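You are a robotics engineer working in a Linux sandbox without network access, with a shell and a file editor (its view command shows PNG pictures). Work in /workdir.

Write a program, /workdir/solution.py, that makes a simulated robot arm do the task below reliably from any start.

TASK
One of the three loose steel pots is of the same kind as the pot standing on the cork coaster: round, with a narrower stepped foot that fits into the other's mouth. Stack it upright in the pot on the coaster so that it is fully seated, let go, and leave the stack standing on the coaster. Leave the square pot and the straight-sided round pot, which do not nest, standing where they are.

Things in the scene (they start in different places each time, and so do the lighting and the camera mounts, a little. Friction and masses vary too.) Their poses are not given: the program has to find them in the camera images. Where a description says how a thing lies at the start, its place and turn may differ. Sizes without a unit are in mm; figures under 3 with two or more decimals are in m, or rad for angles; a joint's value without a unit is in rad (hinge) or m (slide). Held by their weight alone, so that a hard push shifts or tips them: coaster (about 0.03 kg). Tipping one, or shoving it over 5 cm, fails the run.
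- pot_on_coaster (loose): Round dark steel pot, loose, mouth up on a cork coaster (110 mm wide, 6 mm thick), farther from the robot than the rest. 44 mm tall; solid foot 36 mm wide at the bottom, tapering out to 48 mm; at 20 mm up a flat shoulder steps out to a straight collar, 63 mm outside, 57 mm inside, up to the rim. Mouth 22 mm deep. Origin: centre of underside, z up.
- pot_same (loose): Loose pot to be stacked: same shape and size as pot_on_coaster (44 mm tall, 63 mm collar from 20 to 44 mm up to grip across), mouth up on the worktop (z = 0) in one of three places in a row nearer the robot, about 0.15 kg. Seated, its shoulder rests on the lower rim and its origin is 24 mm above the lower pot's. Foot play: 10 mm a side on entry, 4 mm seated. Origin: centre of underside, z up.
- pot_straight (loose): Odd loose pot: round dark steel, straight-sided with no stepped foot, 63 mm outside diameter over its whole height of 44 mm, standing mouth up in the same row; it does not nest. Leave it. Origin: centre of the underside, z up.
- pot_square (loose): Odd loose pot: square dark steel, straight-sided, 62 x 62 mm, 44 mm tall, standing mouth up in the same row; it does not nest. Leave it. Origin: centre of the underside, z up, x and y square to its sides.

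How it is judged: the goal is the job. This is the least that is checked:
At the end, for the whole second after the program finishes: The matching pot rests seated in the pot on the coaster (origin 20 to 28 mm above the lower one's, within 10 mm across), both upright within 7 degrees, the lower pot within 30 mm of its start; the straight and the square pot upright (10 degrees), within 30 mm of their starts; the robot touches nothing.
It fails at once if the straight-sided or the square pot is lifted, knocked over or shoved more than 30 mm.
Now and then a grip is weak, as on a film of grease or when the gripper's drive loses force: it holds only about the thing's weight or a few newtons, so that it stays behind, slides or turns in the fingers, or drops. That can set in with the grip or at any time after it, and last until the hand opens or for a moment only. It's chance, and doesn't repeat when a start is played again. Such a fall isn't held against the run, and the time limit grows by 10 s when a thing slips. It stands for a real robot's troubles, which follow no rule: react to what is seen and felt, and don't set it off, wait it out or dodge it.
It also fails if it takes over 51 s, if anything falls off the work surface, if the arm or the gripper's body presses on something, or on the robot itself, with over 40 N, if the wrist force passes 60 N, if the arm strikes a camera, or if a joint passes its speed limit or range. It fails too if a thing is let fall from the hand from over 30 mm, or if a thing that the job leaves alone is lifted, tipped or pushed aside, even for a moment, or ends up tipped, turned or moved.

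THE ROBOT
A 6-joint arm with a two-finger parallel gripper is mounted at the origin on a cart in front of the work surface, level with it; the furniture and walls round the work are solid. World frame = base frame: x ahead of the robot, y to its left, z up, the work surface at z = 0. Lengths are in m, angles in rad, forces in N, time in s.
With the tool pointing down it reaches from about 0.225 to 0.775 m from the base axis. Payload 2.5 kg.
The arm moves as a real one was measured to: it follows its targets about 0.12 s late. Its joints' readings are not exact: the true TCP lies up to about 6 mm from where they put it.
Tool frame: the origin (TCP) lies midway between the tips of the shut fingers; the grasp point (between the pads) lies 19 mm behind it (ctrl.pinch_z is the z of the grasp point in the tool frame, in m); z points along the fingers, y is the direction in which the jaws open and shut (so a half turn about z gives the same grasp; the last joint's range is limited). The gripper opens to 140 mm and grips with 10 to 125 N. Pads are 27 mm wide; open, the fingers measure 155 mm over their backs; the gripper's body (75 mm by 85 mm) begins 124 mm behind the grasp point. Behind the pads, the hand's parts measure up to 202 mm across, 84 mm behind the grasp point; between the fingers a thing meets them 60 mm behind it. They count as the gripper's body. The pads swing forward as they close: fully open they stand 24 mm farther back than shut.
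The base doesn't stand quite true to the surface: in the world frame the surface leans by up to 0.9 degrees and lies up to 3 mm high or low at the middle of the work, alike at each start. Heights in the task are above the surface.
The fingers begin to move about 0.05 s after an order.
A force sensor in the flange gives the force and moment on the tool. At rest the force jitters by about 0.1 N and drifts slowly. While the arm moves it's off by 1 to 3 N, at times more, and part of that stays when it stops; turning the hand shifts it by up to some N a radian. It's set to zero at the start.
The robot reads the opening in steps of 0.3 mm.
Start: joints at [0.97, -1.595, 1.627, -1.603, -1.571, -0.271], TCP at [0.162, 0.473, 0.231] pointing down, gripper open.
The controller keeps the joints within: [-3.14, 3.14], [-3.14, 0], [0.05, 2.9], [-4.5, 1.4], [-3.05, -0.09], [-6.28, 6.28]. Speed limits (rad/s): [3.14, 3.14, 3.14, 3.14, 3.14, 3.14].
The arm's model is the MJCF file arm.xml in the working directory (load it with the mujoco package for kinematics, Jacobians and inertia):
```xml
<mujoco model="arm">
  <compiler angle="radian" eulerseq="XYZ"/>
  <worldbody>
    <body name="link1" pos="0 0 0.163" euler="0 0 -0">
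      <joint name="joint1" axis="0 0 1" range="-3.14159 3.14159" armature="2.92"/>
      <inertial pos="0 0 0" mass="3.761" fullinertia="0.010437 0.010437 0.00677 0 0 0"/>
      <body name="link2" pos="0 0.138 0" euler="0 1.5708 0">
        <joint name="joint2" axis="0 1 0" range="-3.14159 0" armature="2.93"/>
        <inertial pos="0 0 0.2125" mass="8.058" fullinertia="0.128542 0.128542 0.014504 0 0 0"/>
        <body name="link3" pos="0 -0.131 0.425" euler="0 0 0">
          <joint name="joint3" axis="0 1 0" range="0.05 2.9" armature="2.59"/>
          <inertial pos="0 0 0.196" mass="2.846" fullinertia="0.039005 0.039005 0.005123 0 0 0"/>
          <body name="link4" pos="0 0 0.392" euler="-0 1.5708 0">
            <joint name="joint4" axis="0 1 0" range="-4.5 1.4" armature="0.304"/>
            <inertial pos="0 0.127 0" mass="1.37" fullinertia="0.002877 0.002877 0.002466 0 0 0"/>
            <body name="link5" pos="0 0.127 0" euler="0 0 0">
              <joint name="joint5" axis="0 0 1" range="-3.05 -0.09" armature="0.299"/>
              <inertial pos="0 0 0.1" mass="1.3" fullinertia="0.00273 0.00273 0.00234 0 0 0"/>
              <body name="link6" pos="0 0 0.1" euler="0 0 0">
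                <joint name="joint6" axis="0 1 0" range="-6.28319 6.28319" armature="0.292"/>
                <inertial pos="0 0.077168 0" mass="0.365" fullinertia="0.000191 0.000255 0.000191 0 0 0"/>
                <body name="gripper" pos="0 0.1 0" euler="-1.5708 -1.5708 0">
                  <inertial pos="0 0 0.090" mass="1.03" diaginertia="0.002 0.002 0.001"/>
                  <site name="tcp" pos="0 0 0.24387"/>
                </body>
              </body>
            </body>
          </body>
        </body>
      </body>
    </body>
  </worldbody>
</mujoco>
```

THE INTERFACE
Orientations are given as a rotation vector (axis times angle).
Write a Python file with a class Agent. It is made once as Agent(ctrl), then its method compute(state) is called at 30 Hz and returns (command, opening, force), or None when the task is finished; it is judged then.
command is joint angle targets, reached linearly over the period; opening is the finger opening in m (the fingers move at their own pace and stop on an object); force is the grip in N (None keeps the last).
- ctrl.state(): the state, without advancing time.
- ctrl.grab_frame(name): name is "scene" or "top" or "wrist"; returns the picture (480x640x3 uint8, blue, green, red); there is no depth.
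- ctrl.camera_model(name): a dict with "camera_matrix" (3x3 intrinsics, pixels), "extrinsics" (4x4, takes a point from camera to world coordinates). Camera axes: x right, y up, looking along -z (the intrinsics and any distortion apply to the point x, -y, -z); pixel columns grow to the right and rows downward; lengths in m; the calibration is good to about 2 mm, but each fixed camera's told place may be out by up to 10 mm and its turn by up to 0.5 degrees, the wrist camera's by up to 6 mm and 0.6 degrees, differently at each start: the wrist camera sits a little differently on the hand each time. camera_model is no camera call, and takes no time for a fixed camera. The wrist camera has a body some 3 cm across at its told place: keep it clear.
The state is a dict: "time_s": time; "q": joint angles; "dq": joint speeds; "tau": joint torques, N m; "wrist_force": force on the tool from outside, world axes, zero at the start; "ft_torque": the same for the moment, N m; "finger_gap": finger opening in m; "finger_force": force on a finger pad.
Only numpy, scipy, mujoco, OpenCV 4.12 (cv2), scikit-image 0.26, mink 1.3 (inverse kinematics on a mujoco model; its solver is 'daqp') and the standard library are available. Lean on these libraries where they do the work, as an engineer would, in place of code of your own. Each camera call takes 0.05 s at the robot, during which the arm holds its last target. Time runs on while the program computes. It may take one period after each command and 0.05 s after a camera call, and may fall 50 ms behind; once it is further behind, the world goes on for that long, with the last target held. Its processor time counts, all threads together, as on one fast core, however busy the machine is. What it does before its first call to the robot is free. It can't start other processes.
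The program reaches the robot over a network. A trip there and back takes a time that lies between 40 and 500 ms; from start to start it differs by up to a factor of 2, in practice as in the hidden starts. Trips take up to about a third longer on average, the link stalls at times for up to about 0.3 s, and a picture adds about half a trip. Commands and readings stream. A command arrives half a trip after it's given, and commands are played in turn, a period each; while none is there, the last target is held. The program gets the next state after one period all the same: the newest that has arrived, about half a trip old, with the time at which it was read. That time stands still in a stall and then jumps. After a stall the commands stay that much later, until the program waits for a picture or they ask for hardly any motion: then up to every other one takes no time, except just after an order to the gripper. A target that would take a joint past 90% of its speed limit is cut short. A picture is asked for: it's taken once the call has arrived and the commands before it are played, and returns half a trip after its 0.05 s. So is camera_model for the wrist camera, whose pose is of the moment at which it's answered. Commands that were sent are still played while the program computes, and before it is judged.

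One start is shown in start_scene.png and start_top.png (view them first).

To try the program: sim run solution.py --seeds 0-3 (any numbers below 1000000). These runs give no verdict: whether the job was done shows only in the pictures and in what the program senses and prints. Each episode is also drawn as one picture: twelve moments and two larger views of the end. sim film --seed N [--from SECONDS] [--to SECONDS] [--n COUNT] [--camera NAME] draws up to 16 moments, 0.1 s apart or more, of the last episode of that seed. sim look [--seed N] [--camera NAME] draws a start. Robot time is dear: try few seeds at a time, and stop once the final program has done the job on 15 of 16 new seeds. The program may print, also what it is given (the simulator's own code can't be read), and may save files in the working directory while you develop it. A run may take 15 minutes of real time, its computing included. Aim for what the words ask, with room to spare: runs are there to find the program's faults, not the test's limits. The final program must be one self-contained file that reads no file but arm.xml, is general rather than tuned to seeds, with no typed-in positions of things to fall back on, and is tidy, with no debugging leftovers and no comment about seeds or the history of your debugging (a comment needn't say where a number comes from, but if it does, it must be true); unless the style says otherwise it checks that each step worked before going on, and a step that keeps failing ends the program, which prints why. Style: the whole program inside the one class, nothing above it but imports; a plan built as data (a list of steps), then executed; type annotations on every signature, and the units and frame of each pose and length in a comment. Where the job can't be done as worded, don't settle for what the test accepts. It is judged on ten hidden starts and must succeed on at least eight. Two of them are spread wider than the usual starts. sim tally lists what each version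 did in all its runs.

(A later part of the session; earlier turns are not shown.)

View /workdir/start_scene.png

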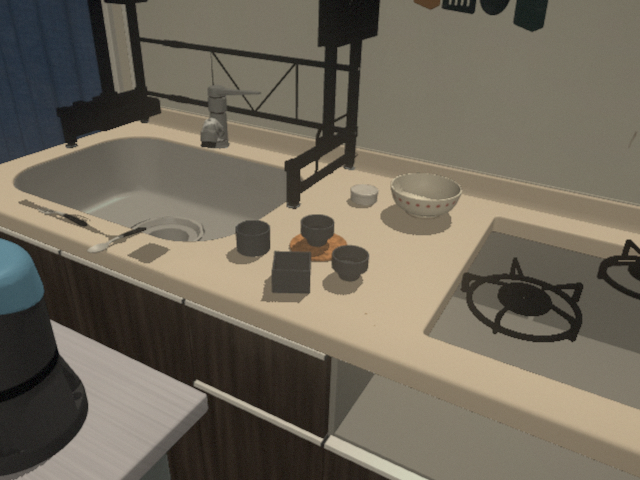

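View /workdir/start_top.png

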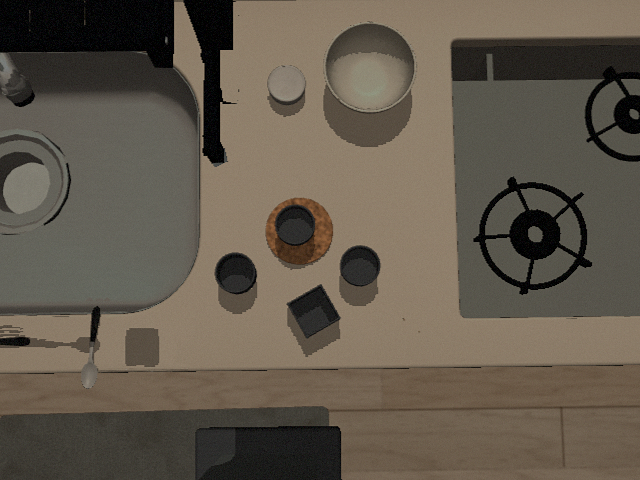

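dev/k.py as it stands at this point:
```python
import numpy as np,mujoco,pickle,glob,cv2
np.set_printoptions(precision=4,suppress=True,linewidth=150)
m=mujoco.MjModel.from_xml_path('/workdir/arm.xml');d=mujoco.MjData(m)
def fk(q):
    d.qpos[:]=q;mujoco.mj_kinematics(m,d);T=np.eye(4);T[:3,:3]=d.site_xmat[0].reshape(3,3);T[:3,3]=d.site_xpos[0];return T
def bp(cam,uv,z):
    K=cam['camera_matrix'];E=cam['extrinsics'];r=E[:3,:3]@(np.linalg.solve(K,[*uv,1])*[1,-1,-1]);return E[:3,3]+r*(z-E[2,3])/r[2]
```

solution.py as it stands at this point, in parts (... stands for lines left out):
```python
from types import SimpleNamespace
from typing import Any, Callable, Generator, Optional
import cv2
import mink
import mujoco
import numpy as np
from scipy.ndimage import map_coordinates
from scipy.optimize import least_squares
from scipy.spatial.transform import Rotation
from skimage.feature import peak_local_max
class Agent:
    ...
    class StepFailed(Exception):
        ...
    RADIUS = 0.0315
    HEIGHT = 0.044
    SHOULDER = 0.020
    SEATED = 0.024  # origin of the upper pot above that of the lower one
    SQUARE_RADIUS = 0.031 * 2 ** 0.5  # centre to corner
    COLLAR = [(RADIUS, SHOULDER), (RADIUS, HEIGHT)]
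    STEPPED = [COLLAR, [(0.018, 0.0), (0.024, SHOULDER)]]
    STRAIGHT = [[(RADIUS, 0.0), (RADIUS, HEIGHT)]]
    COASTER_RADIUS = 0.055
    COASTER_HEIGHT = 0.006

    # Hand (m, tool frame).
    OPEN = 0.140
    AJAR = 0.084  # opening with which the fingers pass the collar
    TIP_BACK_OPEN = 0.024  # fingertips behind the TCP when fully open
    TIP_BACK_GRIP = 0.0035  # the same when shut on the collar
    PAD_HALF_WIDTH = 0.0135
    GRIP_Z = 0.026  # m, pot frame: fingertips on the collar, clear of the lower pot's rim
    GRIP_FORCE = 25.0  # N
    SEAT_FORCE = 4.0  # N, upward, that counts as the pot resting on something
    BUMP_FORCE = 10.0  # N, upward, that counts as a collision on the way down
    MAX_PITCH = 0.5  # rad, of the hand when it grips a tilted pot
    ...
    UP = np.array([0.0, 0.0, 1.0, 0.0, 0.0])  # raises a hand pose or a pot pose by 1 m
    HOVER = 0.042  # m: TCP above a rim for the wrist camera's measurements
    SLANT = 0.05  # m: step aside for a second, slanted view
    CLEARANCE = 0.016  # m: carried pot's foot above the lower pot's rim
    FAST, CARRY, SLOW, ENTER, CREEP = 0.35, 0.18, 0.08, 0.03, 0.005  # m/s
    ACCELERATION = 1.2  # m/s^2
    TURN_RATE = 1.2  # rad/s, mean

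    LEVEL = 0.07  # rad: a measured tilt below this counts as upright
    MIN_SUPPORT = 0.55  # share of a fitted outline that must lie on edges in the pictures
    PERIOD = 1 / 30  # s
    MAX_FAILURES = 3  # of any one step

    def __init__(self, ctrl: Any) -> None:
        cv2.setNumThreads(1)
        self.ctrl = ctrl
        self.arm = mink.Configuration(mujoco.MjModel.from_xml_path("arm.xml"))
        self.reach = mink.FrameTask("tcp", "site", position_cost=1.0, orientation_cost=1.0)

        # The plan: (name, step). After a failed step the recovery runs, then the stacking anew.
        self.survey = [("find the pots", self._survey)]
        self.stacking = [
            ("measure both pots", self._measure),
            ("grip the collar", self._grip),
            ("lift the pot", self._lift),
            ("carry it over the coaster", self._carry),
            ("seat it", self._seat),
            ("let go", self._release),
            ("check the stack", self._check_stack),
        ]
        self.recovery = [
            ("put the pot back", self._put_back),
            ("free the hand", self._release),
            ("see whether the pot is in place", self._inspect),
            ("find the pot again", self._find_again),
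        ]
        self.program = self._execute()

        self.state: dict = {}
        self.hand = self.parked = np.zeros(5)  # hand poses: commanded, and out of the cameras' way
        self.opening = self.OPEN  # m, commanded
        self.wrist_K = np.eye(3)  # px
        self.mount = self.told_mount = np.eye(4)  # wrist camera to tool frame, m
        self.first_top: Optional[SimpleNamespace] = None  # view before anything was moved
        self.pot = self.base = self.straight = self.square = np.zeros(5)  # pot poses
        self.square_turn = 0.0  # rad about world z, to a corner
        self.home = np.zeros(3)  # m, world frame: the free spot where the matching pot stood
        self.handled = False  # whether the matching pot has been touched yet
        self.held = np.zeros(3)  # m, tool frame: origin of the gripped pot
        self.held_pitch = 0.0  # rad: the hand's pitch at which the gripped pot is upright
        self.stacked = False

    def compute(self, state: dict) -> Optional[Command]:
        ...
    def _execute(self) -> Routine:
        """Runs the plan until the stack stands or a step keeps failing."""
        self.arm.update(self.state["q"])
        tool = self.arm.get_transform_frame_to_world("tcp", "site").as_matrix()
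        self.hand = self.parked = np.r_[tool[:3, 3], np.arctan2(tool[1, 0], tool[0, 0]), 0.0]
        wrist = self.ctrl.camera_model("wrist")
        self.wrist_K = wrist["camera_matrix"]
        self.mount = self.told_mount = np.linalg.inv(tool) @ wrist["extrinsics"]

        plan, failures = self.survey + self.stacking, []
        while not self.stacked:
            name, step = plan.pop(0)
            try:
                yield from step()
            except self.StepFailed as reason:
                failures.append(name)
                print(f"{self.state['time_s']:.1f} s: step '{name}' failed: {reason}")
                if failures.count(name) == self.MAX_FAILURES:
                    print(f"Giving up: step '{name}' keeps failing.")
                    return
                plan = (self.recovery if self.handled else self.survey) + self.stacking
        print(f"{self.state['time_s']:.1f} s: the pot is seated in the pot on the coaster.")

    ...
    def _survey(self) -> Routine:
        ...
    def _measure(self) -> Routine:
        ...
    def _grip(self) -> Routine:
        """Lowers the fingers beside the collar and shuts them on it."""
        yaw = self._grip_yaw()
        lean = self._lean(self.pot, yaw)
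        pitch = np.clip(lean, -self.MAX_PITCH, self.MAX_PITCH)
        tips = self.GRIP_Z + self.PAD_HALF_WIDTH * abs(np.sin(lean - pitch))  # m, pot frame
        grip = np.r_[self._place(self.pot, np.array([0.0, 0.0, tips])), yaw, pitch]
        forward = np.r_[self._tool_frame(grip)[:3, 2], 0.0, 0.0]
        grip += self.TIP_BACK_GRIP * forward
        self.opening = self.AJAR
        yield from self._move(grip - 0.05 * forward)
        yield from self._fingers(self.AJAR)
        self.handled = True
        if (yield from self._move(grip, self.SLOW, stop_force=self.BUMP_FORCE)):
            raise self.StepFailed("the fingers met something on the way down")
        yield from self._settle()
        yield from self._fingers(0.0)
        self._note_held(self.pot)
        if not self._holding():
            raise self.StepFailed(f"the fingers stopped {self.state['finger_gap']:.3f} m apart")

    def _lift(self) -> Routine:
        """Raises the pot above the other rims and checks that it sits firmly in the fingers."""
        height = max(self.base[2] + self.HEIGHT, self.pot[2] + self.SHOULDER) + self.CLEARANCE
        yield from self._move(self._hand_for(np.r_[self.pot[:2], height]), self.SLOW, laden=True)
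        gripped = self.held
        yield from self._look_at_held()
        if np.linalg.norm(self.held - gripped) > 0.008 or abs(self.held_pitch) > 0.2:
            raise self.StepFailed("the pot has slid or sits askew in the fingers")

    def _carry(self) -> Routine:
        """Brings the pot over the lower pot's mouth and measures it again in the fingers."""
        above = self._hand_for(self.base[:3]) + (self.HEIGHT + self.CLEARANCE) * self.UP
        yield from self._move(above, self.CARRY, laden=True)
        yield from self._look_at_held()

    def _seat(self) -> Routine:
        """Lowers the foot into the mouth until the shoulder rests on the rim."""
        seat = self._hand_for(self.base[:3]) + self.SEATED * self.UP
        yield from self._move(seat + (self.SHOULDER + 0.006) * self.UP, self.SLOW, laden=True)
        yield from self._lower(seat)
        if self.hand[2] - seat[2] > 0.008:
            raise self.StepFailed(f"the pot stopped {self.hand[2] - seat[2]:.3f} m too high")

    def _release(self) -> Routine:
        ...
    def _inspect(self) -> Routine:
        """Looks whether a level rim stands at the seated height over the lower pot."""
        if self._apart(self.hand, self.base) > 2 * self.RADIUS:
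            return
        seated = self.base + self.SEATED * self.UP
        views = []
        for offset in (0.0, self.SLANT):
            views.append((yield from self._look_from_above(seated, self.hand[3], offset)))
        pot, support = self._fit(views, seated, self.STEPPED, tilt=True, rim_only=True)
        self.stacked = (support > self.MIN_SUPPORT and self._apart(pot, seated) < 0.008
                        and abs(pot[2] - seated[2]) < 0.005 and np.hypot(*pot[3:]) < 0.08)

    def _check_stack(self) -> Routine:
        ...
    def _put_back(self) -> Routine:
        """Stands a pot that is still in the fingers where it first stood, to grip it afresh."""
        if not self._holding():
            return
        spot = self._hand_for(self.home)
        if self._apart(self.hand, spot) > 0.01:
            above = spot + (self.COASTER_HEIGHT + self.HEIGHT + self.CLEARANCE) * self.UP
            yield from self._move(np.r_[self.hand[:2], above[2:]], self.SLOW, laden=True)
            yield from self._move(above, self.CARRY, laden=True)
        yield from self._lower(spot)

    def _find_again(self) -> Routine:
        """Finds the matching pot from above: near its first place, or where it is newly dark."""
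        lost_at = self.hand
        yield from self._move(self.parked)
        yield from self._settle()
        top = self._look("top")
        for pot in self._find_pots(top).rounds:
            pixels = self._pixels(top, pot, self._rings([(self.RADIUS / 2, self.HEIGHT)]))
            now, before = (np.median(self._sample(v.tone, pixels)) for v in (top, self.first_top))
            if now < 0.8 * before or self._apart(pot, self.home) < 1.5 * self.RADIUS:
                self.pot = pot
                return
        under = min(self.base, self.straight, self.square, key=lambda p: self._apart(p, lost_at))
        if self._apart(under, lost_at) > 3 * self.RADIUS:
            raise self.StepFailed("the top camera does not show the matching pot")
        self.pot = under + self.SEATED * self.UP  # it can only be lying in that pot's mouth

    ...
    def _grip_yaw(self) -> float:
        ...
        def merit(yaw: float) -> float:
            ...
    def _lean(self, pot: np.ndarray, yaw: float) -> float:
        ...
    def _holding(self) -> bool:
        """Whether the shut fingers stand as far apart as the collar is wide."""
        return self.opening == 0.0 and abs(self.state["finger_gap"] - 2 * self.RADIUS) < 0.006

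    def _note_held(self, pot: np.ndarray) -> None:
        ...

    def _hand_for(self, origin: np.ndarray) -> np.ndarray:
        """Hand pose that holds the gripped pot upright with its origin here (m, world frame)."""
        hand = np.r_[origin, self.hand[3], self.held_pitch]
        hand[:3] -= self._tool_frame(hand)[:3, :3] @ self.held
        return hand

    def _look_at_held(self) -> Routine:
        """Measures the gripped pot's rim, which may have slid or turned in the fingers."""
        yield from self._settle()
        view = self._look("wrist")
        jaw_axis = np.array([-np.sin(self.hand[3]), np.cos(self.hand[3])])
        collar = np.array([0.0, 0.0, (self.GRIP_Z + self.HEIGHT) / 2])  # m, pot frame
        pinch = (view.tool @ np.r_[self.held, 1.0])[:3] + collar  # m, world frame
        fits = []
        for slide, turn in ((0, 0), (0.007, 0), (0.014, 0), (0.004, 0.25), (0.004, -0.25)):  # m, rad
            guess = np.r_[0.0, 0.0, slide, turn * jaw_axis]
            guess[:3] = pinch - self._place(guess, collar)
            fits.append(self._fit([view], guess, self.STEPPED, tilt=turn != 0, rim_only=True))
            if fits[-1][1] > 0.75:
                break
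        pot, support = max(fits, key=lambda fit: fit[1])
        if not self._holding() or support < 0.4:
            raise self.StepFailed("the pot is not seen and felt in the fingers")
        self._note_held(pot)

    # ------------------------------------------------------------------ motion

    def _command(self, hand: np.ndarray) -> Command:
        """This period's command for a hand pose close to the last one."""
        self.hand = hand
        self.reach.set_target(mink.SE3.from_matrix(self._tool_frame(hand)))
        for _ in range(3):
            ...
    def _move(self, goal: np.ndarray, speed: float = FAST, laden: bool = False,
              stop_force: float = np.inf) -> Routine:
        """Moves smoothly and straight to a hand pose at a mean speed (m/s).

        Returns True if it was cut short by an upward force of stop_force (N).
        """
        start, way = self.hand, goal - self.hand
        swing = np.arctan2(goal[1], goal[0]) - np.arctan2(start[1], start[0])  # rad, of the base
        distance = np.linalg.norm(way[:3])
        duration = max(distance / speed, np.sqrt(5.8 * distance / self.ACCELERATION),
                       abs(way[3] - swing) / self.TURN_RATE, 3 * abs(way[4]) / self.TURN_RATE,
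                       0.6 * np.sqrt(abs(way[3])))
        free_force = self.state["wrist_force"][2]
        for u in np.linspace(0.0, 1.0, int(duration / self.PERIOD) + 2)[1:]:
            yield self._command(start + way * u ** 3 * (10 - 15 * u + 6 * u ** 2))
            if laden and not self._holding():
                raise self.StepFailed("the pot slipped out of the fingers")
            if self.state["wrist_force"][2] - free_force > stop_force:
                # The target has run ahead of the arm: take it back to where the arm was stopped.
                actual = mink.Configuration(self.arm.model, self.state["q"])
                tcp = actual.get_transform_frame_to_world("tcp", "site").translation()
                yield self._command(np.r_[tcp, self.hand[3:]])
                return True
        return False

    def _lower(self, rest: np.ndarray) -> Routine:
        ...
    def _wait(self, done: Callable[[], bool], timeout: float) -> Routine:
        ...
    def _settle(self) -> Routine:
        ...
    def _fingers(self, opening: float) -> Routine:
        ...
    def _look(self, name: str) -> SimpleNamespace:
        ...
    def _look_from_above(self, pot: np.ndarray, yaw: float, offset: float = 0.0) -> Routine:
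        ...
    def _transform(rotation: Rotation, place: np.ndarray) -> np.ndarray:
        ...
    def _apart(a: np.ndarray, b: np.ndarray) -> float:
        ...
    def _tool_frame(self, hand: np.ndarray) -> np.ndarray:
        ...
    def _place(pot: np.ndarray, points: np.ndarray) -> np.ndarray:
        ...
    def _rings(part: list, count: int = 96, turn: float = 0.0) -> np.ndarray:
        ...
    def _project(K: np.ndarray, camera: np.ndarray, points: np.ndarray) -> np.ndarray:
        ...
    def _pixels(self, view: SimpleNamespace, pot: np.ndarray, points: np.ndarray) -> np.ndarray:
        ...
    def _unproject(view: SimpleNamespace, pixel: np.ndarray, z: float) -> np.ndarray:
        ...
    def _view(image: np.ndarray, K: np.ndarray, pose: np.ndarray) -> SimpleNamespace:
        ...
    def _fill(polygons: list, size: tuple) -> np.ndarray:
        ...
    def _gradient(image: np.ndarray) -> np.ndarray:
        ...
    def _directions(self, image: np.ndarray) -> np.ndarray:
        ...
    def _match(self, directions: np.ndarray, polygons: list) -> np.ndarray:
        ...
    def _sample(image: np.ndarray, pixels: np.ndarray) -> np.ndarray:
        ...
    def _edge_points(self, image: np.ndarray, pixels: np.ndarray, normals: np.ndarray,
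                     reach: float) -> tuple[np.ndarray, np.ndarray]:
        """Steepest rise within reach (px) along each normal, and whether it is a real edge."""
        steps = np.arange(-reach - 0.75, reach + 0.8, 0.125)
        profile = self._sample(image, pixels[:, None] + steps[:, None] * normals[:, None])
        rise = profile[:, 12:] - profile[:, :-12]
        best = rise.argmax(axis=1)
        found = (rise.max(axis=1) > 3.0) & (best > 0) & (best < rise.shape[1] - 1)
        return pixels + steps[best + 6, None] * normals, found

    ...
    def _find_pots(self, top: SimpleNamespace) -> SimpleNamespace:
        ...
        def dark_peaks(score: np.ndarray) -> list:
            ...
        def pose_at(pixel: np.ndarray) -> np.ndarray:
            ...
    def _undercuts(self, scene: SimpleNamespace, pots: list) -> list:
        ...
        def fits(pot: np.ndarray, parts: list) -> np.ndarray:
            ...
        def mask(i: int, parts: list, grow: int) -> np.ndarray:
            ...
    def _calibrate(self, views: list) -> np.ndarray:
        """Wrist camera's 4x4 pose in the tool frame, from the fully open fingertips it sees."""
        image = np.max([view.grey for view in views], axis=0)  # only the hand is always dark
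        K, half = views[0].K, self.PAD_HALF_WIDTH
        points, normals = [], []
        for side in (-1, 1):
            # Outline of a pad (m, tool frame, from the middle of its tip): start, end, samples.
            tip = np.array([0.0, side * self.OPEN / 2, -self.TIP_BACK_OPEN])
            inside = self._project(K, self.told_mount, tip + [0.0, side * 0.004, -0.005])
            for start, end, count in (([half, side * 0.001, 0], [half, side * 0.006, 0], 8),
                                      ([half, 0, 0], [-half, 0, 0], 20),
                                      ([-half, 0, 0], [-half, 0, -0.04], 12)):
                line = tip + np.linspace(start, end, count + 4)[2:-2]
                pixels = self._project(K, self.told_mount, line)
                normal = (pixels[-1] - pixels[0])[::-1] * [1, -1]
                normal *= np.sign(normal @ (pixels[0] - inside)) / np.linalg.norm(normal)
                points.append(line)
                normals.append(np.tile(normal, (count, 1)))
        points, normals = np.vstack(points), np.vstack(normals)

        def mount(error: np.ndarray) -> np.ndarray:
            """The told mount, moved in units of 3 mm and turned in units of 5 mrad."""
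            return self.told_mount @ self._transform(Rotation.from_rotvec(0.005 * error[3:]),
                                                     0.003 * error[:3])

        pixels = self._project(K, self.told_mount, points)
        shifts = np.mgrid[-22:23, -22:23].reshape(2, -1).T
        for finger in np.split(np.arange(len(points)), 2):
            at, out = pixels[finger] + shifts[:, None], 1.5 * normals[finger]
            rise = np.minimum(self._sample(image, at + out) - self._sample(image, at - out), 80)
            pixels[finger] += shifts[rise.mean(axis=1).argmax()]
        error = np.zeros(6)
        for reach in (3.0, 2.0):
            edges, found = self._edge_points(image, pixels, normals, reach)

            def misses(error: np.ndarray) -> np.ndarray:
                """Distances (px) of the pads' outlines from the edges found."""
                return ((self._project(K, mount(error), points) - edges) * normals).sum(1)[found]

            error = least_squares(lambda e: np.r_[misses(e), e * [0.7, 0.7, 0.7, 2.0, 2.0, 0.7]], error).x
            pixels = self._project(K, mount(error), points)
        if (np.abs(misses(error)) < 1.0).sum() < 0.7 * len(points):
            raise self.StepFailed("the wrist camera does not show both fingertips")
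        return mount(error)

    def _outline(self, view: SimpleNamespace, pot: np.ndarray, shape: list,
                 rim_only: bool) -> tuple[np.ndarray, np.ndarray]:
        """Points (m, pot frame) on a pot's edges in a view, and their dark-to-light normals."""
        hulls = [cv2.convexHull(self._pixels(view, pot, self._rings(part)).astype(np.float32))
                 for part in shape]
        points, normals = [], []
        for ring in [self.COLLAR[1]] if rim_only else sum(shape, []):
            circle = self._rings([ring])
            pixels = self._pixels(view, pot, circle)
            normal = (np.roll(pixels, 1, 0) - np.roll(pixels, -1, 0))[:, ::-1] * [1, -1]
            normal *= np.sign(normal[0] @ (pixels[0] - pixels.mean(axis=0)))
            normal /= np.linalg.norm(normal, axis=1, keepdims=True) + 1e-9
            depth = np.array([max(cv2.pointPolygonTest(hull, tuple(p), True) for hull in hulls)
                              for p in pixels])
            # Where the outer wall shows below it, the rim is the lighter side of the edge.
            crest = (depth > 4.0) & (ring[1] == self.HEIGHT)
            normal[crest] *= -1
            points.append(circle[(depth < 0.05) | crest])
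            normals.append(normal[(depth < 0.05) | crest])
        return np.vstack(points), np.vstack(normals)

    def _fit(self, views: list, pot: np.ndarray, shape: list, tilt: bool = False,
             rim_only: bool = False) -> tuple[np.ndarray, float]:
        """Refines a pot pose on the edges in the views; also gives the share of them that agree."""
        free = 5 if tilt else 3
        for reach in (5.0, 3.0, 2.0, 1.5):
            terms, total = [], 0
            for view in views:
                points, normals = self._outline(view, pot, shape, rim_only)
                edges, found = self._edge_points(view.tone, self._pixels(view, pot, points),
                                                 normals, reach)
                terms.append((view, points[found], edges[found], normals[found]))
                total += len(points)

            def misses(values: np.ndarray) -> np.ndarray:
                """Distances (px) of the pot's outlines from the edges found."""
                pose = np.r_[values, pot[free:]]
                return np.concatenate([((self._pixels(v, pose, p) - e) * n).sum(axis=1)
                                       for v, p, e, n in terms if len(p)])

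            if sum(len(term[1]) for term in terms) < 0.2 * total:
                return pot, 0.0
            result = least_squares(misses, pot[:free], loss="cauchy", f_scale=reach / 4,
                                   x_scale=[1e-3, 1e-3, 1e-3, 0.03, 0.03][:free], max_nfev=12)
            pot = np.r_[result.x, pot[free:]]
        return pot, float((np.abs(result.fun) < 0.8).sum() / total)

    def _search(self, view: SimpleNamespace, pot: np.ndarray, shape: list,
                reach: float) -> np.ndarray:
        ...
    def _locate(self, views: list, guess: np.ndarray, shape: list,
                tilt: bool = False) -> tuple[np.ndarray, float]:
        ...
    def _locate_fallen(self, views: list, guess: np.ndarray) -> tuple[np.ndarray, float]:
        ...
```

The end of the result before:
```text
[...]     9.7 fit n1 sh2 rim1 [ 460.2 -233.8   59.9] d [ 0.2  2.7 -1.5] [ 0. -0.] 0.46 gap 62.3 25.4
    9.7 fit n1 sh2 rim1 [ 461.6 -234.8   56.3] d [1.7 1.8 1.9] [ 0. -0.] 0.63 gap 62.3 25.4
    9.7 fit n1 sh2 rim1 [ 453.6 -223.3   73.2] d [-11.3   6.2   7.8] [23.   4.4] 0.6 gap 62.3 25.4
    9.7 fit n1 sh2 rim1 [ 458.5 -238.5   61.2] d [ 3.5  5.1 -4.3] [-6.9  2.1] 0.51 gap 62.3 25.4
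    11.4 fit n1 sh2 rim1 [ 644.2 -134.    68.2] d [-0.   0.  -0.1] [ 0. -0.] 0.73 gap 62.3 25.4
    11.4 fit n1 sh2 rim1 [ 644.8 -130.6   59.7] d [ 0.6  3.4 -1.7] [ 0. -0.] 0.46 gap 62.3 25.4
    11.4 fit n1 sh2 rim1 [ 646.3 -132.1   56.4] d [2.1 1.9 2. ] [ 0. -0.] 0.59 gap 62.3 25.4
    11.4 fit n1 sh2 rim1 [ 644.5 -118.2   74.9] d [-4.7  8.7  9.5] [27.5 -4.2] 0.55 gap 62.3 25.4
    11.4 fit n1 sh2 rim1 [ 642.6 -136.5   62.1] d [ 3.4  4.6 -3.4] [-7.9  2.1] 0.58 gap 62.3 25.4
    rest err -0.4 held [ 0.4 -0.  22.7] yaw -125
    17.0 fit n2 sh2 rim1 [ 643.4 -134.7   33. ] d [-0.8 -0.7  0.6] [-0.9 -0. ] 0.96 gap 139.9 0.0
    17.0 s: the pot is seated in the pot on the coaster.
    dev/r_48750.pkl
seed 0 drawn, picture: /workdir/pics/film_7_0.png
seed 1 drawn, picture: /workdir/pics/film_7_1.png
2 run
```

```bash
cd /workdir/dev; cat > t4.py <<'E'
from k import *
import sys,time;sys.path.insert(0,'..')
from solution import Agent
A=Agent.__new__(Agent);o=[]
for f in sys.argv[1:]:
  D=pickle.load(open(f,'rb'))
  for im,K,pose,hand,mount,held,base,pot in D['v']:
    if K[0,0]<400 and any(op==0 and np.allclose(h,hand) for st,h,op in D['log']):
      v=A._view(im,K,pose);p=np.r_[(A._tool_frame(hand)@np.r_[held,1])[:3],0,0]
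      big=cv2.resize((im[200:380,200:400]*2.).clip(0,255).astype('uint8'),None,fx=3,fy=3,interpolation=cv2.INTER_CUBIC)
      P,N=A._outline(v,p,A.STEPPED,False)
      for q in A._pixels(v,p,P)[::2]: cv2.circle(big,tuple(((q-200+.5)*3).astype(int)),1,(0,0,255),-1)
      o.append(big)
  print([(round(st['time_s'],2),round(st['finger_gap']*1e3,1),round(st['finger_force']),round(float(st['wrist_force'][2]),1)) for st,h,op in D['log'] if op==0][:200:3])
while len(o)%3:o.append(o[0]*0)
cv2.imwrite('../a.png',np.vstack([np.hstack(o[i:i+3]) for i in range(0,len(o),3)]))
E
python t4.py r_47633.pkl r_48750.pkl
```

View /workdir/a.png

View /workdir/pics/film_7_1.png

```text
[(7.67, 84.0, 0, 0.1), (7.78, 84.0, 0, 0.0), (7.88, 61.7, 6, 7.5), (7.98, 60.7, 25, 4.1), (8.07, 60.7, 25, 4.2), (8.18, 60.7, 25, -1.6), (8.28, 60.7, 25, -1.9), (8.38, 60.7, 25, -1.7), (8.48, 60.7, 25, -1.4), (8.58, 60.7, 25, -2.3), (8.68, 60.7, 25, -1.8), (8.78, 60.7, 25, -1.0), (8.88, 60.7, 25, -1.5), (8.98, 60.7, 25, -0.7), (9.07, 60.7, 25, -1.4), (9.18, 60.7, 25, -1.3), (9.41, 60.7, 25, -1.4), (9.45, 60.7, 25, -1.5), (9.6, 60.7, 25, -1.1), (9.71, 60.7, 25, -1.6), (9.8, 60.7, 25, -0.7), (9.91, 60.7, 25, -0.5), (10.0, 60.7, 25, -0.6), (10.1, 60.7, 25, 0.6), (10.2, 60.7, 25, -0.2), (10.31, 60.7, 25, 0.4), (10.4, 60.7, 25, 0.6), (10.5, 60.7, 25, 1.0), (10.6, 60.7, 25, 1.0), (10.7, 60.7, 25, 1.0), (10.8, 60.7, 25, 0.8), (10.9, 60.7, 25, 1.1), (11.01, 60.7, 25, 0.6), (11.1, 60.7, 25, 0.6), (11.2, 60.7, 25, 0.4), (11.3, 60.7, 25, 1.1), (11.41, 60.7, 25, 0.4), (11.5, 60.7, 25, 0.0), (11.6, 60.7, 25, 1.1), (11.7, 60.7, 25, 0.9), (11.81, 60.7, 25, 0.8), (11.9, 60.7, 25, 0.6), (12.0, 60.7, 25, 0.4), (12.11, 60.7, 25, 1.0), (12.21, 60.7, 25, 1.0), (12.3, 60.7, 25, 0.5), (12.4, 60.7, 26, 11.6), (12.51, 60.7, 27, 22.3), (12.61, 60.7, 26, 5.1), (12.71, 60.7, 25, 4.0), (12.81, 60.7, 25, 3.9), (24.06, 84.0, 0, -0.4), (24.06, 84.0, 0, -0.4), (24.35, 84.0, 0, -0.4), (24.45, 67.8, 0, -0.5), (24.55, 61.5, 25, 4.3), (24.66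, 60.4, 23, 1.2), (24.75, 60.9, 8, -0.6), (24.86, 61.2, 4, 0.1), (24.96, 61.2, 4, -1.0), (25.05, 59.9, 30, -1.2), (25.15, 59.9, 30, -2.3), (25.26, 59.9, 30, -1.7), (25.36, 59.9, 30, -1.1), (25.45, 59.9, 30, -1.4), (25.55, 59.9, 30, -1.2), (25.65, 59.9, 30, -0.9)]
[(8.29, 84.0, 0, 0.5), (8.39, 84.0, 0, 0.5), (8.49, 63.9, 2, 0.9), (8.59, 62.3, 25, 4.8), (8.69, 62.3, 25, 4.8), (8.79, 62.3, 25, -1.1), (8.89, 62.3, 25, -2.5), (8.99, 62.3, 25, -2.9), (9.09, 62.3, 25, -2.8), (9.19, 62.3, 25, -1.1), (9.29, 62.3, 25, -1.4), (9.39, 62.3, 25, -1.8), (9.49, 62.3, 25, -1.7), (9.59, 62.3, 25, -1.4), (9.69, 62.3, 25, -1.6), (9.93, 62.3, 25, -1.6), (10.03, 62.3, 25, -1.6), (10.13, 62.3, 25, -1.4), (10.23, 62.3, 25, -0.7), (10.33, 62.3, 25, -2.1), (10.43, 62.3, 25, -0.6), (10.53, 62.3, 25, -2.4), (10.63, 62.3, 25, -2.5), (10.73, 62.3, 25, -2.1), (10.83, 62.3, 25, -1.3), (10.93, 62.3, 25, -0.9), (11.03, 62.3, 25, -1.1), (11.13, 62.3, 25, -1.9), (11.23, 62.3, 25, -1.5), (11.33, 62.3, 25, -1.7), (11.57, 62.3, 25, -2.0), (11.66, 62.3, 25, -0.9), (11.77, 62.3, 25, -1.4), (11.87, 62.3, 25, -1.8), (11.97, 62.3, 25, -1.3), (12.07, 62.3, 25, -1.1), (12.16, 62.3, 25, -1.5), (12.27, 62.3, 25, -1.7), (12.37, 62.3, 25, -1.9), (12.47, 62.3, 25, -1.1), (12.57, 62.3, 25, -1.2), (12.67, 62.3, 25, -1.0), (12.77, 62.3, 25, -0.9), (12.87, 62.3, 25, -1.1), (12.97, 62.3, 25, -1.1), (13.07, 62.3, 25, -0.9), (13.17, 62.3, 25, -0.8), (13.27, 62.3, 25, -1.1), (13.37, 62.3, 25, -0.8), (13.47, 62.3, 25, -0.8), (13.57, 62.3, 25, -1.1), (13.66, 62.3, 25, -1.3), (13.77, 62.3, 25, -1.7), (13.87, 62.3, 25, -1.8), (13.97, 62.3, 26, 6.2), (14.07, 62.3, 26, 6.3), (14.17, 62.3, 26, 0.7)]
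```

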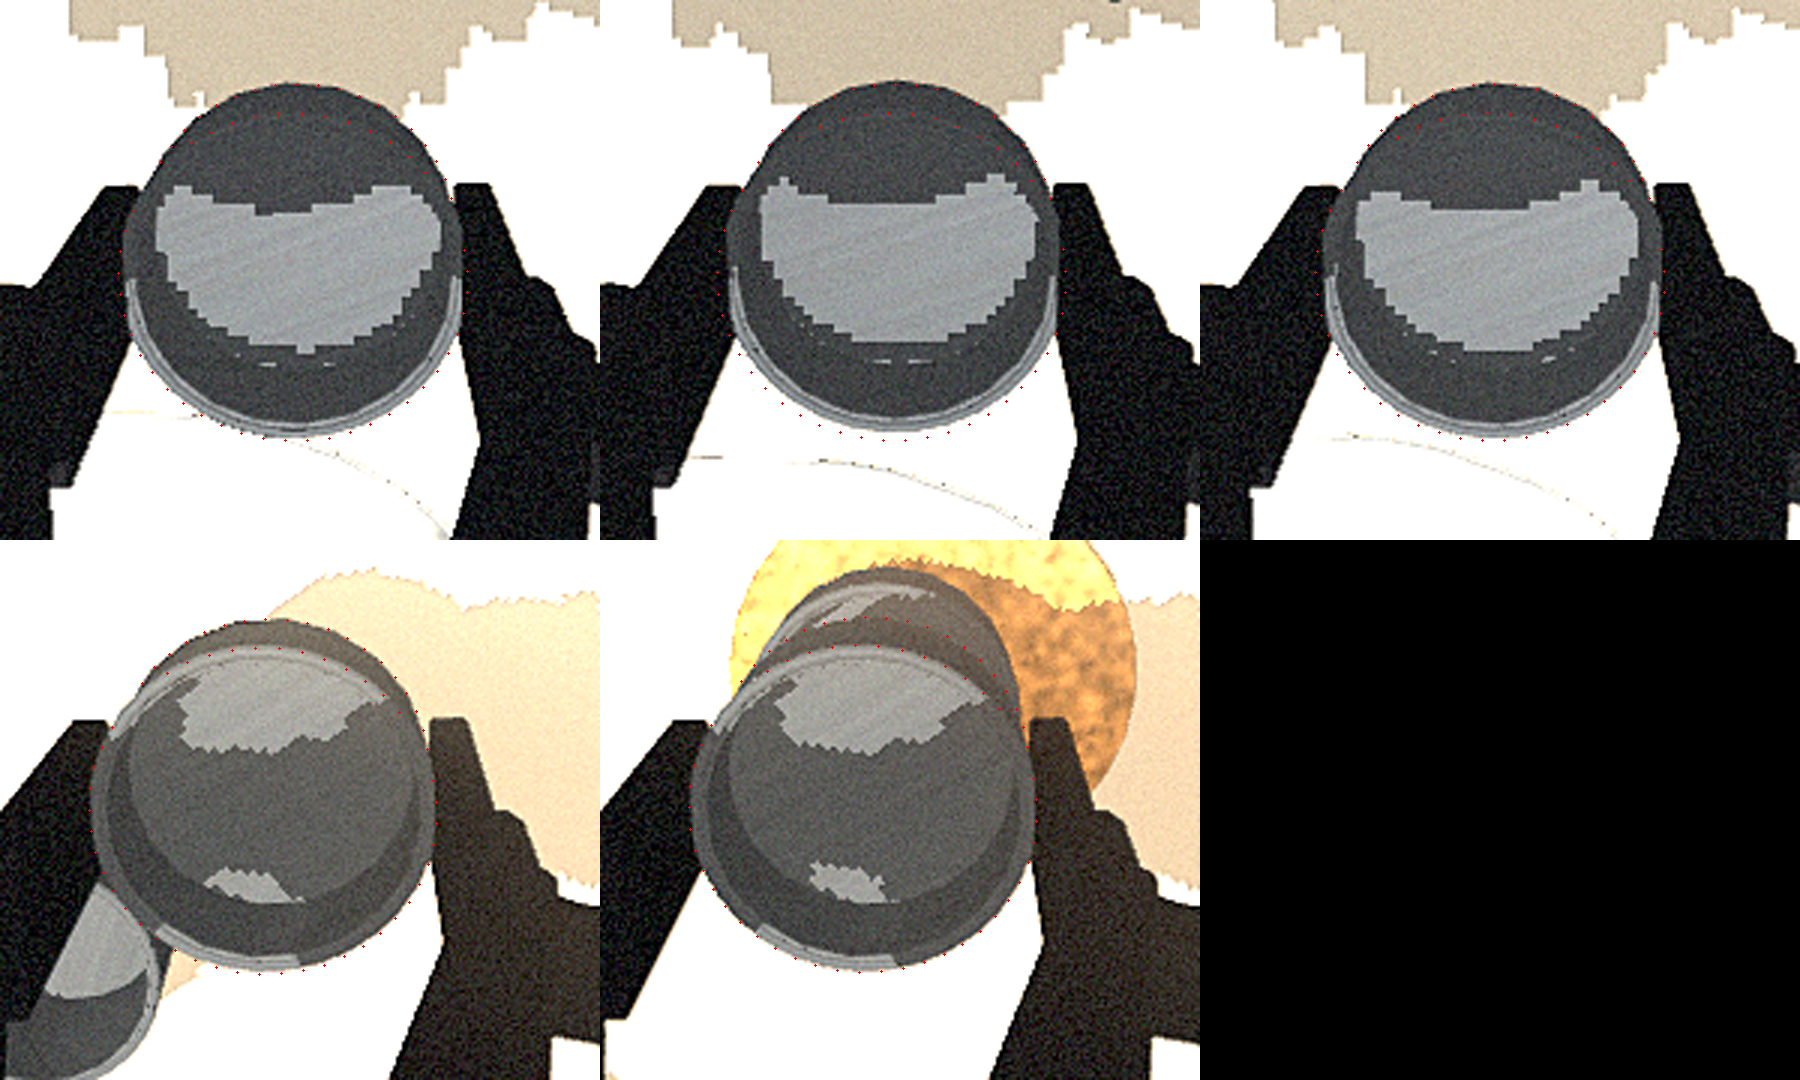

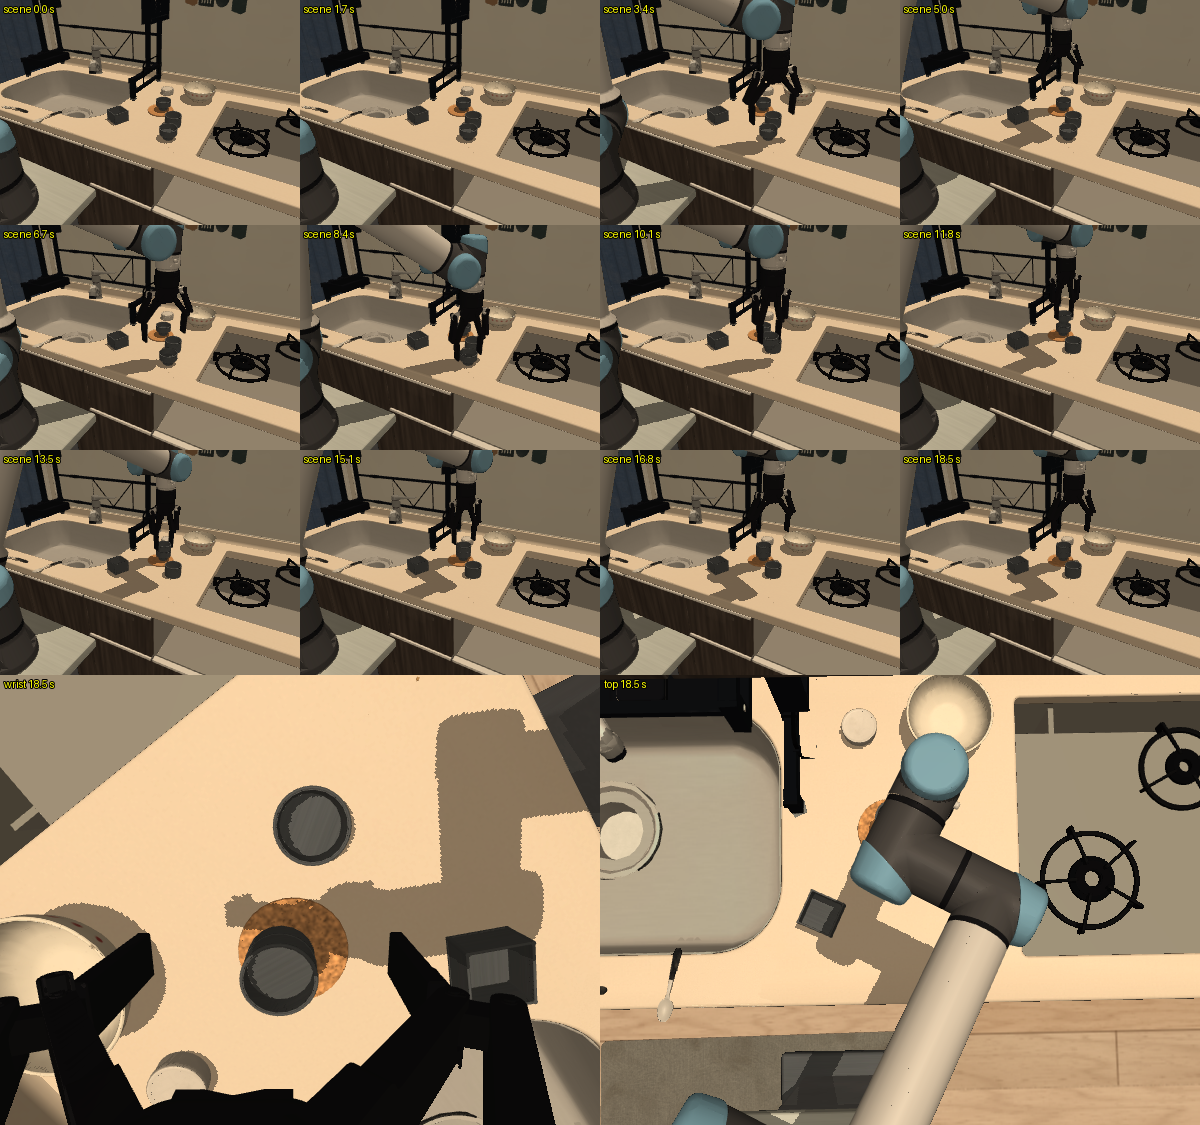

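```bash
cd /workdir; python - <<'E'
s=open('solution.py').read()
def between(a,b,new):
    global s
    i=s.index(a);j=s.index(b,i);s=s[:i]+new+s[j:]
def rep(a,b):
    global s
    assert s.count(a)==1,a
    s=s.replace(a,b)
between("    def _look_at_held","    # ------------------------------------------------------------------ motion",'''    def _look_at_held(self) -> Routine:
        """Returns how far (m) the gripped pot has slid down, or None if it can't be made out."""
        yield from self._settle()
        view = self._look("wrist")
        pot = np.r_[(view.tool @ np.r_[self.held, 1.0])[:3], 0.0, 0.0]
        points, normals, outer = self._outline(view, pot, self.STEPPED)
        free = outer & (np.abs(points @ view.tool[:3, 1]) < 0.8 * self.RADIUS)  # of the fingers
        points, normals = points[free], normals[free]
        slope = self._gradient(view.tone)
        slides = np.arange(-0.004, 0.019, 0.0005)  # m, down world z
        pixels = np.array([self._pixels(view, pot - slide * self.UP, points) for slide in slides])
        rise = sum(self._sample(slope[..., i], pixels) * normals[:, i] for i in range(2))
        best = rise.mean(axis=1).argmax()
        if (rise[best] > 6.0).mean() < 0.35:
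            return None
        self._note_held(pot - slides[best] * self.UP)
        return float(slides[best])

''')
between("        gripped = self.held\n","    def _carry",'''        slide = yield from self._look_at_held()
        if slide is None or slide > 0.008 or abs(self.held_pitch) > 0.2:
            raise self.StepFailed("the pot has slid or sits askew in the fingers")

''')
rep("seat[2] > 0.008:","seat[2] > 0.7 * self.SHOULDER:  # the foot is not in the mouth")
rep('''        pot, support = self._fit(views, seated, self.STEPPED, tilt=True, rim_only=True)
        self.stacked = (support > self.MIN_SUPPORT and self._apart(pot, seated) < 0.008
                        and abs(pot[2] - seated[2]) < 0.005 and np.hypot(*pot[3:]) < 0.08)
''','''        pot = self._search(views[0], seated, self.STACK, 0.015)
        pot, support = self._fit(views, pot, self.STACK, rim_only=True)
        self.stacked = (support > self.MIN_SUPPORT and self._apart(pot, seated) < 0.012
                        and abs(pot[2] - seated[2]) < 0.005)
''')
rep('''    COASTER_RADIUS = 0.055''','''    STACK = [[(RADIUS, SHOULDER - SEATED), (RADIUS, HEIGHT)]]  # both collars, upper pot's frame
    COASTER_RADIUS = 0.055''')
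rep('''        if not self._holding():
            return
        spot''','''        yield from self._settle()
        if not self._holding():
            if self.opening == 0.0:  # shut fingers may have followed the pot into its mouth
                yield from self._move(self.hand + 0.02 * self.UP, self.SLOW)
            return
        spot''')
rep('''        """Finds the matching pot from above: near its first place, or where it is newly dark."""
        lost_at = self.hand
''','''        """Finds the matching pot under the hand, or else where the top view is newly dark."""
        lost_at = self.hand
        if self._apart(lost_at, self.home) < self.RADIUS:
            guess = np.r_[self.home, 0.0, 0.0]
            view = yield from self._look_from_above(guess, self.hand[3])
            self.pot, support = self._locate([view], guess, self.STEPPED)
            if support > 0.8:
                return
''')
rep('''    def _outline(self, view: SimpleNamespace, pot: np.ndarray, shape: list,
                 rim_only: bool) -> tuple[np.ndarray, np.ndarray]:
        """Points (m, pot frame) on a pot's edges in a view, and their dark-to-light normals."""
''','''    def _outline(self, view: SimpleNamespace, pot: np.ndarray, shape: list,
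                 rim_only: bool = False) -> tuple[np.ndarray, np.ndarray, np.ndarray]:
        """Points (m, pot frame) on a pot's edges in a view.

        Also gives their dark-to-light normals in the picture and which lie on the silhouette.
        """
''')
rep('''        points, normals = [], []
        for ring in [self''','''        points, normals, outer = [], [], []
        for ring in [self''')
rep('''            points.append(circle[(depth < 0.05) | crest])
            normals.append(normal[(depth < 0.05) | crest])
        return np.vstack(points), np.vstack(normals)
''','''            seen = (depth < 0.05) | crest
            points.append(circle[seen])
            normals.append(normal[seen])
            outer.append(~crest[seen])
        return np.vstack(points), np.vstack(normals), np.concatenate(outer)
''')
rep('''        """Refines a pot pose on the edges in the views; also gives the share of them that agree."""''','''        """Refines a pot pose on the views; also gives the share of its silhouette on edges."""''')
between("            terms, total = [], 0","            def misses(values",'''            terms, counted, total = [], [], 0
            for view in views:
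                points, normals, outer = self._outline(view, pot, shape, rim_only)
                edges, found = self._edge_points(view.tone, self._pixels(view, pot, points),
                                                 normals, reach)
                terms.append((view, points[found], edges[found], normals[found]))
                counted.extend(outer[found])
                total += outer.sum()

''')
rep("if sum(len(term[1]) for term in terms) < 0.2 * total:","if sum(counted) <= 0.2 * total:")
rep("(np.abs(result.fun) < 0.8)","(np.abs(result.fun[counted]) < 1.0)")
rep("rise.max(axis=1) > 3.0","rise.max(axis=1) > 5.0")
rep('''                    return
                plan =''','''                    return
                if self.state["time_s"] + self.RETRY_TIME > self.deadline:
                    print("Giving up: there is no time for another try.")
                    return
                plan =''')
rep('''        self.stacked = False
''','''        self.stacked = False
        self.deadline = self.TIME_LIMIT  # s
''')
rep('''    MAX_FAILURES''' + " = 3",'''    TIME_LIMIT, SLIP_ALLOWANCE, RETRY_TIME = 51.0, 10.0, 16.0  # s
    MAX_FAILURES = 3''')
rep('''                raise self.StepFailed("the pot slipped out''','''                self.deadline = self.TIME_LIMIT + self.SLIP_ALLOWANCE
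                raise self.StepFailed("the pot slipped out''')
rep("2 * self.RADIUS) < 0.006","2 * self.RADIUS) < 0.008")
rep("self._move(grip, self.SLOW, stop","self._move(grip, self.SLOW / 2, stop")
open('solution.py','w').write(s)
E
cat >> dev/wrap.txt <<'E'
    def _look_at_held(s):
        r=yield from super()._look_at_held();print(f"{s.state['time_s']:.1f} slide",r and round(r*1e3,1),'gap',round(s.state['finger_gap']*1e3,1),round(s.state['finger_force']));return r
E
cat solution.py dev/wrap.txt > debug.py; sim run debug.py --seeds 0,8,20,23,25,26
```

```text
seed 0: ran (18.43 s, 0.77 s of it while the program computed)
  peaks (forces smoothed over 0.04 s; joint_speed as a share of its limit): {'wrist_N': 8.2, 'joint_speed': 0.52}
  printed:
    ev [-0.93, 0.85]
    6.0 fit n2 sh2 rim0 [498.3 -21.9  -1.4] d [-0.1  0.6 -1.4] [0. 0.] 0.97 gap 139.9 0.0
    6.0 fit n2 sh1 rim0 [498.2 -22.3  -0.7] d [-0.2 -0.6 -0.7] [0. 0.] 0.63 gap 139.9 0.0
    6.0 fit n1 sh2 rim0 [ 596.6 -214.9    8.8] d [ 0.2 -0.7  2.8] [0. 0.] 0.98 gap 139.9 0.0
    9.7 slide 1.0 gap 60.7 25
    11.4 slide 0.0 gap 60.7 25
    rest err -1.4 held [ 0.  -0.  23.5] yaw -90
    17.0 fit n2 sh1 rim1 [ 596.5 -215.3   33. ] d [-0.  -0.1  0.2] [0. 0.] 1.0 gap 139.9 0.0
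    17.0 s: the pot is seated in the pot on the coaster.
    dev/r_47634.pkl
seed 8: ran (18.34 s, 0.8 s of it while the program computed)
  peaks (forces smoothed over 0.04 s; joint_speed as a share of its limit): {'wrist_N': 11.65, 'joint_speed': 0.52}
  printed:
    ev [0.29, -0.92]
    6.0 fit n2 sh2 rim0 [537.6 -50.5  -0.4] d [-0.3  0.4 -0.4] [0. 0.] 0.99 gap 139.9 0.0
    6.0 fit n2 sh1 rim0 [537.4 -50.8   0.2] d [-1.1 -1.3  0.2] [0. 0.] 0.64 gap 139.9 0.0
    6.0 fit n1 sh2 rim0 [ 559.7 -172.9    8.2] d [-0.2 -0.9  2.2] [0. 0.] 1.0 gap 139.9 0.0
    9.7 slide 0.5 gap 61.5 25
    11.0 slide 0.0 gap 61.5 25
    rest err -0.8 held [ 0. -0. 23.] yaw -115
    16.9 fit n2 sh1 rim1 [ 558.8 -172.8   32.2] d [-0.5 -0.3  0.1] [0. 0.] 0.99 gap 139.9 0.0
    16.9 s: the pot is seated in the pot on the coaster.
    dev/r_45004.pkl
seed 20: ran (18.7 s, 0.78 s of it while the program computed)
  peaks (forces smoothed over 0.04 s; joint_speed as a share of its limit): {'wrist_N': 10.61, 'joint_speed': 0.66}
  printed:
    ev [-0.91, 0.93]
    6.6 fit n2 sh2 rim0 [ 417.4 -181.3    1.7] d [-0.  -1.3  1.7] [0. 0.] 0.97 gap 139.9 0.0
    6.6 fit n2 sh1 rim0 [ 417.2 -182.     2.7] d [-0.2 -2.7  2.7] [0. 0.] 0.57 gap 139.9 0.0
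    6.6 fit n1 sh2 rim0 [ 621.8 -118.8    8.9] d [-0.5 -1.3  2.9] [0. 0.] 0.97 gap 139.9 0.0
    10.2 slide 1.5 gap 60.2 26
    11.9 slide 0.5 gap 60.2 26
    rest err 0.6 held [ 0.  -0.  24.5] yaw -90
    17.3 fit n2 sh1 rim1 [ 621.3 -119.6   33.5] d [ 0.1 -1.2  0.6] [0. 0.] 0.94 gap 139.9 0.0
    17.3 s: the pot is seated in the pot on the coaster.
    dev/r_49237.pkl
seed 23: ran (19.78 s, 0.77 s of it while the program computed)
  peaks (forces smoothed over 0.04 s; joint_speed as a share of its limit): {'wrist_N': 8.97, 'joint_speed': 0.58}
  printed:
    ev [0.91, -0.88]
    6.5 fit n2 sh2 rim0 [458.8 -83.5  -1.4] d [-0.4  0.9 -1.4] [0. 0.] 0.96 gap 139.9 0.0
    6.5 fit n2 sh1 rim0 [459.  -83.1  -2.2] d [-0.3  0.6 -2.2] [0. 0.] 0.58 gap 139.9 0.0
    6.5 fit n1 sh2 rim0 [ 684.3 -214.6    8.7] d [ 0.  -0.5  2.7] [0. 0.] 1.0 gap 139.9 0.0
    10.5 slide 2.5 gap 62.0 25
    12.4 slide -1.0 gap 62.0 25
    rest err -1.4 held [ 0. -0. 24.] yaw -90
    18.3 fit n2 sh1 rim1 [ 683.8 -214.4   32.1] d [-0.1  0.7 -0.5] [0. 0.] 0.92 gap 139.9 0.0
    18.3 s: the pot is seated in the pot on the coaster.
    dev/r_45263.pkl
seed 25: ran (17.4 s, 0.77 s of it while the program computed)
  peaks (forces smoothed over 0.04 s; joint_speed as a share of its limit): {'wrist_N': 12.55, 'joint_speed': 0.56}
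  printed:
    ev [0.86, -0.93]
    5.5 fit n2 sh2 rim0 [493.9 -97.9  -0.8] d [-0.4  0.5 -0.8] [0. 0.] 0.98 gap 139.9 0.0
    5.5 fit n2 sh1 rim0 [493.8 -98.   -0.7] d [-0.5 -1.2 -0.7] [0. 0.] 0.65 gap 139.9 0.0
    5.5 fit n1 sh2 rim0 [ 513.8 -201.1    7.5] d [ 0.  -0.8  1.5] [0. 0.] 0.95 gap 139.9 0.0
    9.3 slide 0.0 gap 61.2 25
    10.4 slide 0.0 gap 61.2 25
    rest err -0.3 held [ 0.  -0.  22.5] yaw -90
    15.9 fit n2 sh1 rim1 [ 513.7 -201.2   31.2] d [ 0.2 -0.3 -0.3] [0. 0.] 0.99 gap 139.9 0.0
    15.9 s: the pot is seated in the pot on the coaster.
    dev/r_42102.pkl
seed 26: ran (19.21 s, 0.76 s of it while the program computed)
  peaks (forces smoothed over 0.04 s; joint_speed as a share of its limit): {'wrist_N': 12.22, 'joint_speed': 0.62}
  printed:
    ev [-0.91, 0.93]
    6.8 fit n2 sh2 rim0 [ 495.8 -312.5    3. ] d [-1.  -0.1  3. ] [0. 0.] 0.99 gap 139.9 0.0
    6.8 fit n2 sh1 rim0 [ 495.7 -312.8    3.6] d [-1.2 -2.   3.6] [0. 0.] 0.62 gap 139.9 0.0
    6.8 fit n1 sh2 rim0 [ 559.2 -112.     7.4] d [-0.3 -0.4  1.4] [0. 0.] 0.98 gap 139.9 0.0
    10.4 slide 1.0 gap 61.5 25
    12.1 slide 0.0 gap 61.5 25
    rest err -1.5 held [ 0.  -0.  23.5] yaw -90
    17.8 fit n2 sh1 rim1 [ 559.1 -112.5   31.4] d [-0.2 -0.5 -0. ] [0. 0.] 1.0 gap 139.9 0.0
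    17.8 s: the pot is seated in the pot on the coaster.
    dev/r_44477.pkl
seed 0 drawn, picture: /workdir/pics/film_13_0.png
seed 8 drawn, picture: /workdir/pics/film_13_8.png
seed 20 drawn, picture: /workdir/pics/film_13_20.png
seed 23 drawn, picture: /workdir/pics/film_13_23.png
seed 25 drawn, picture: /workdir/pics/film_13_25.png
seed 26 drawn, picture: /workdir/pics/film_13_26.png
6 run
```

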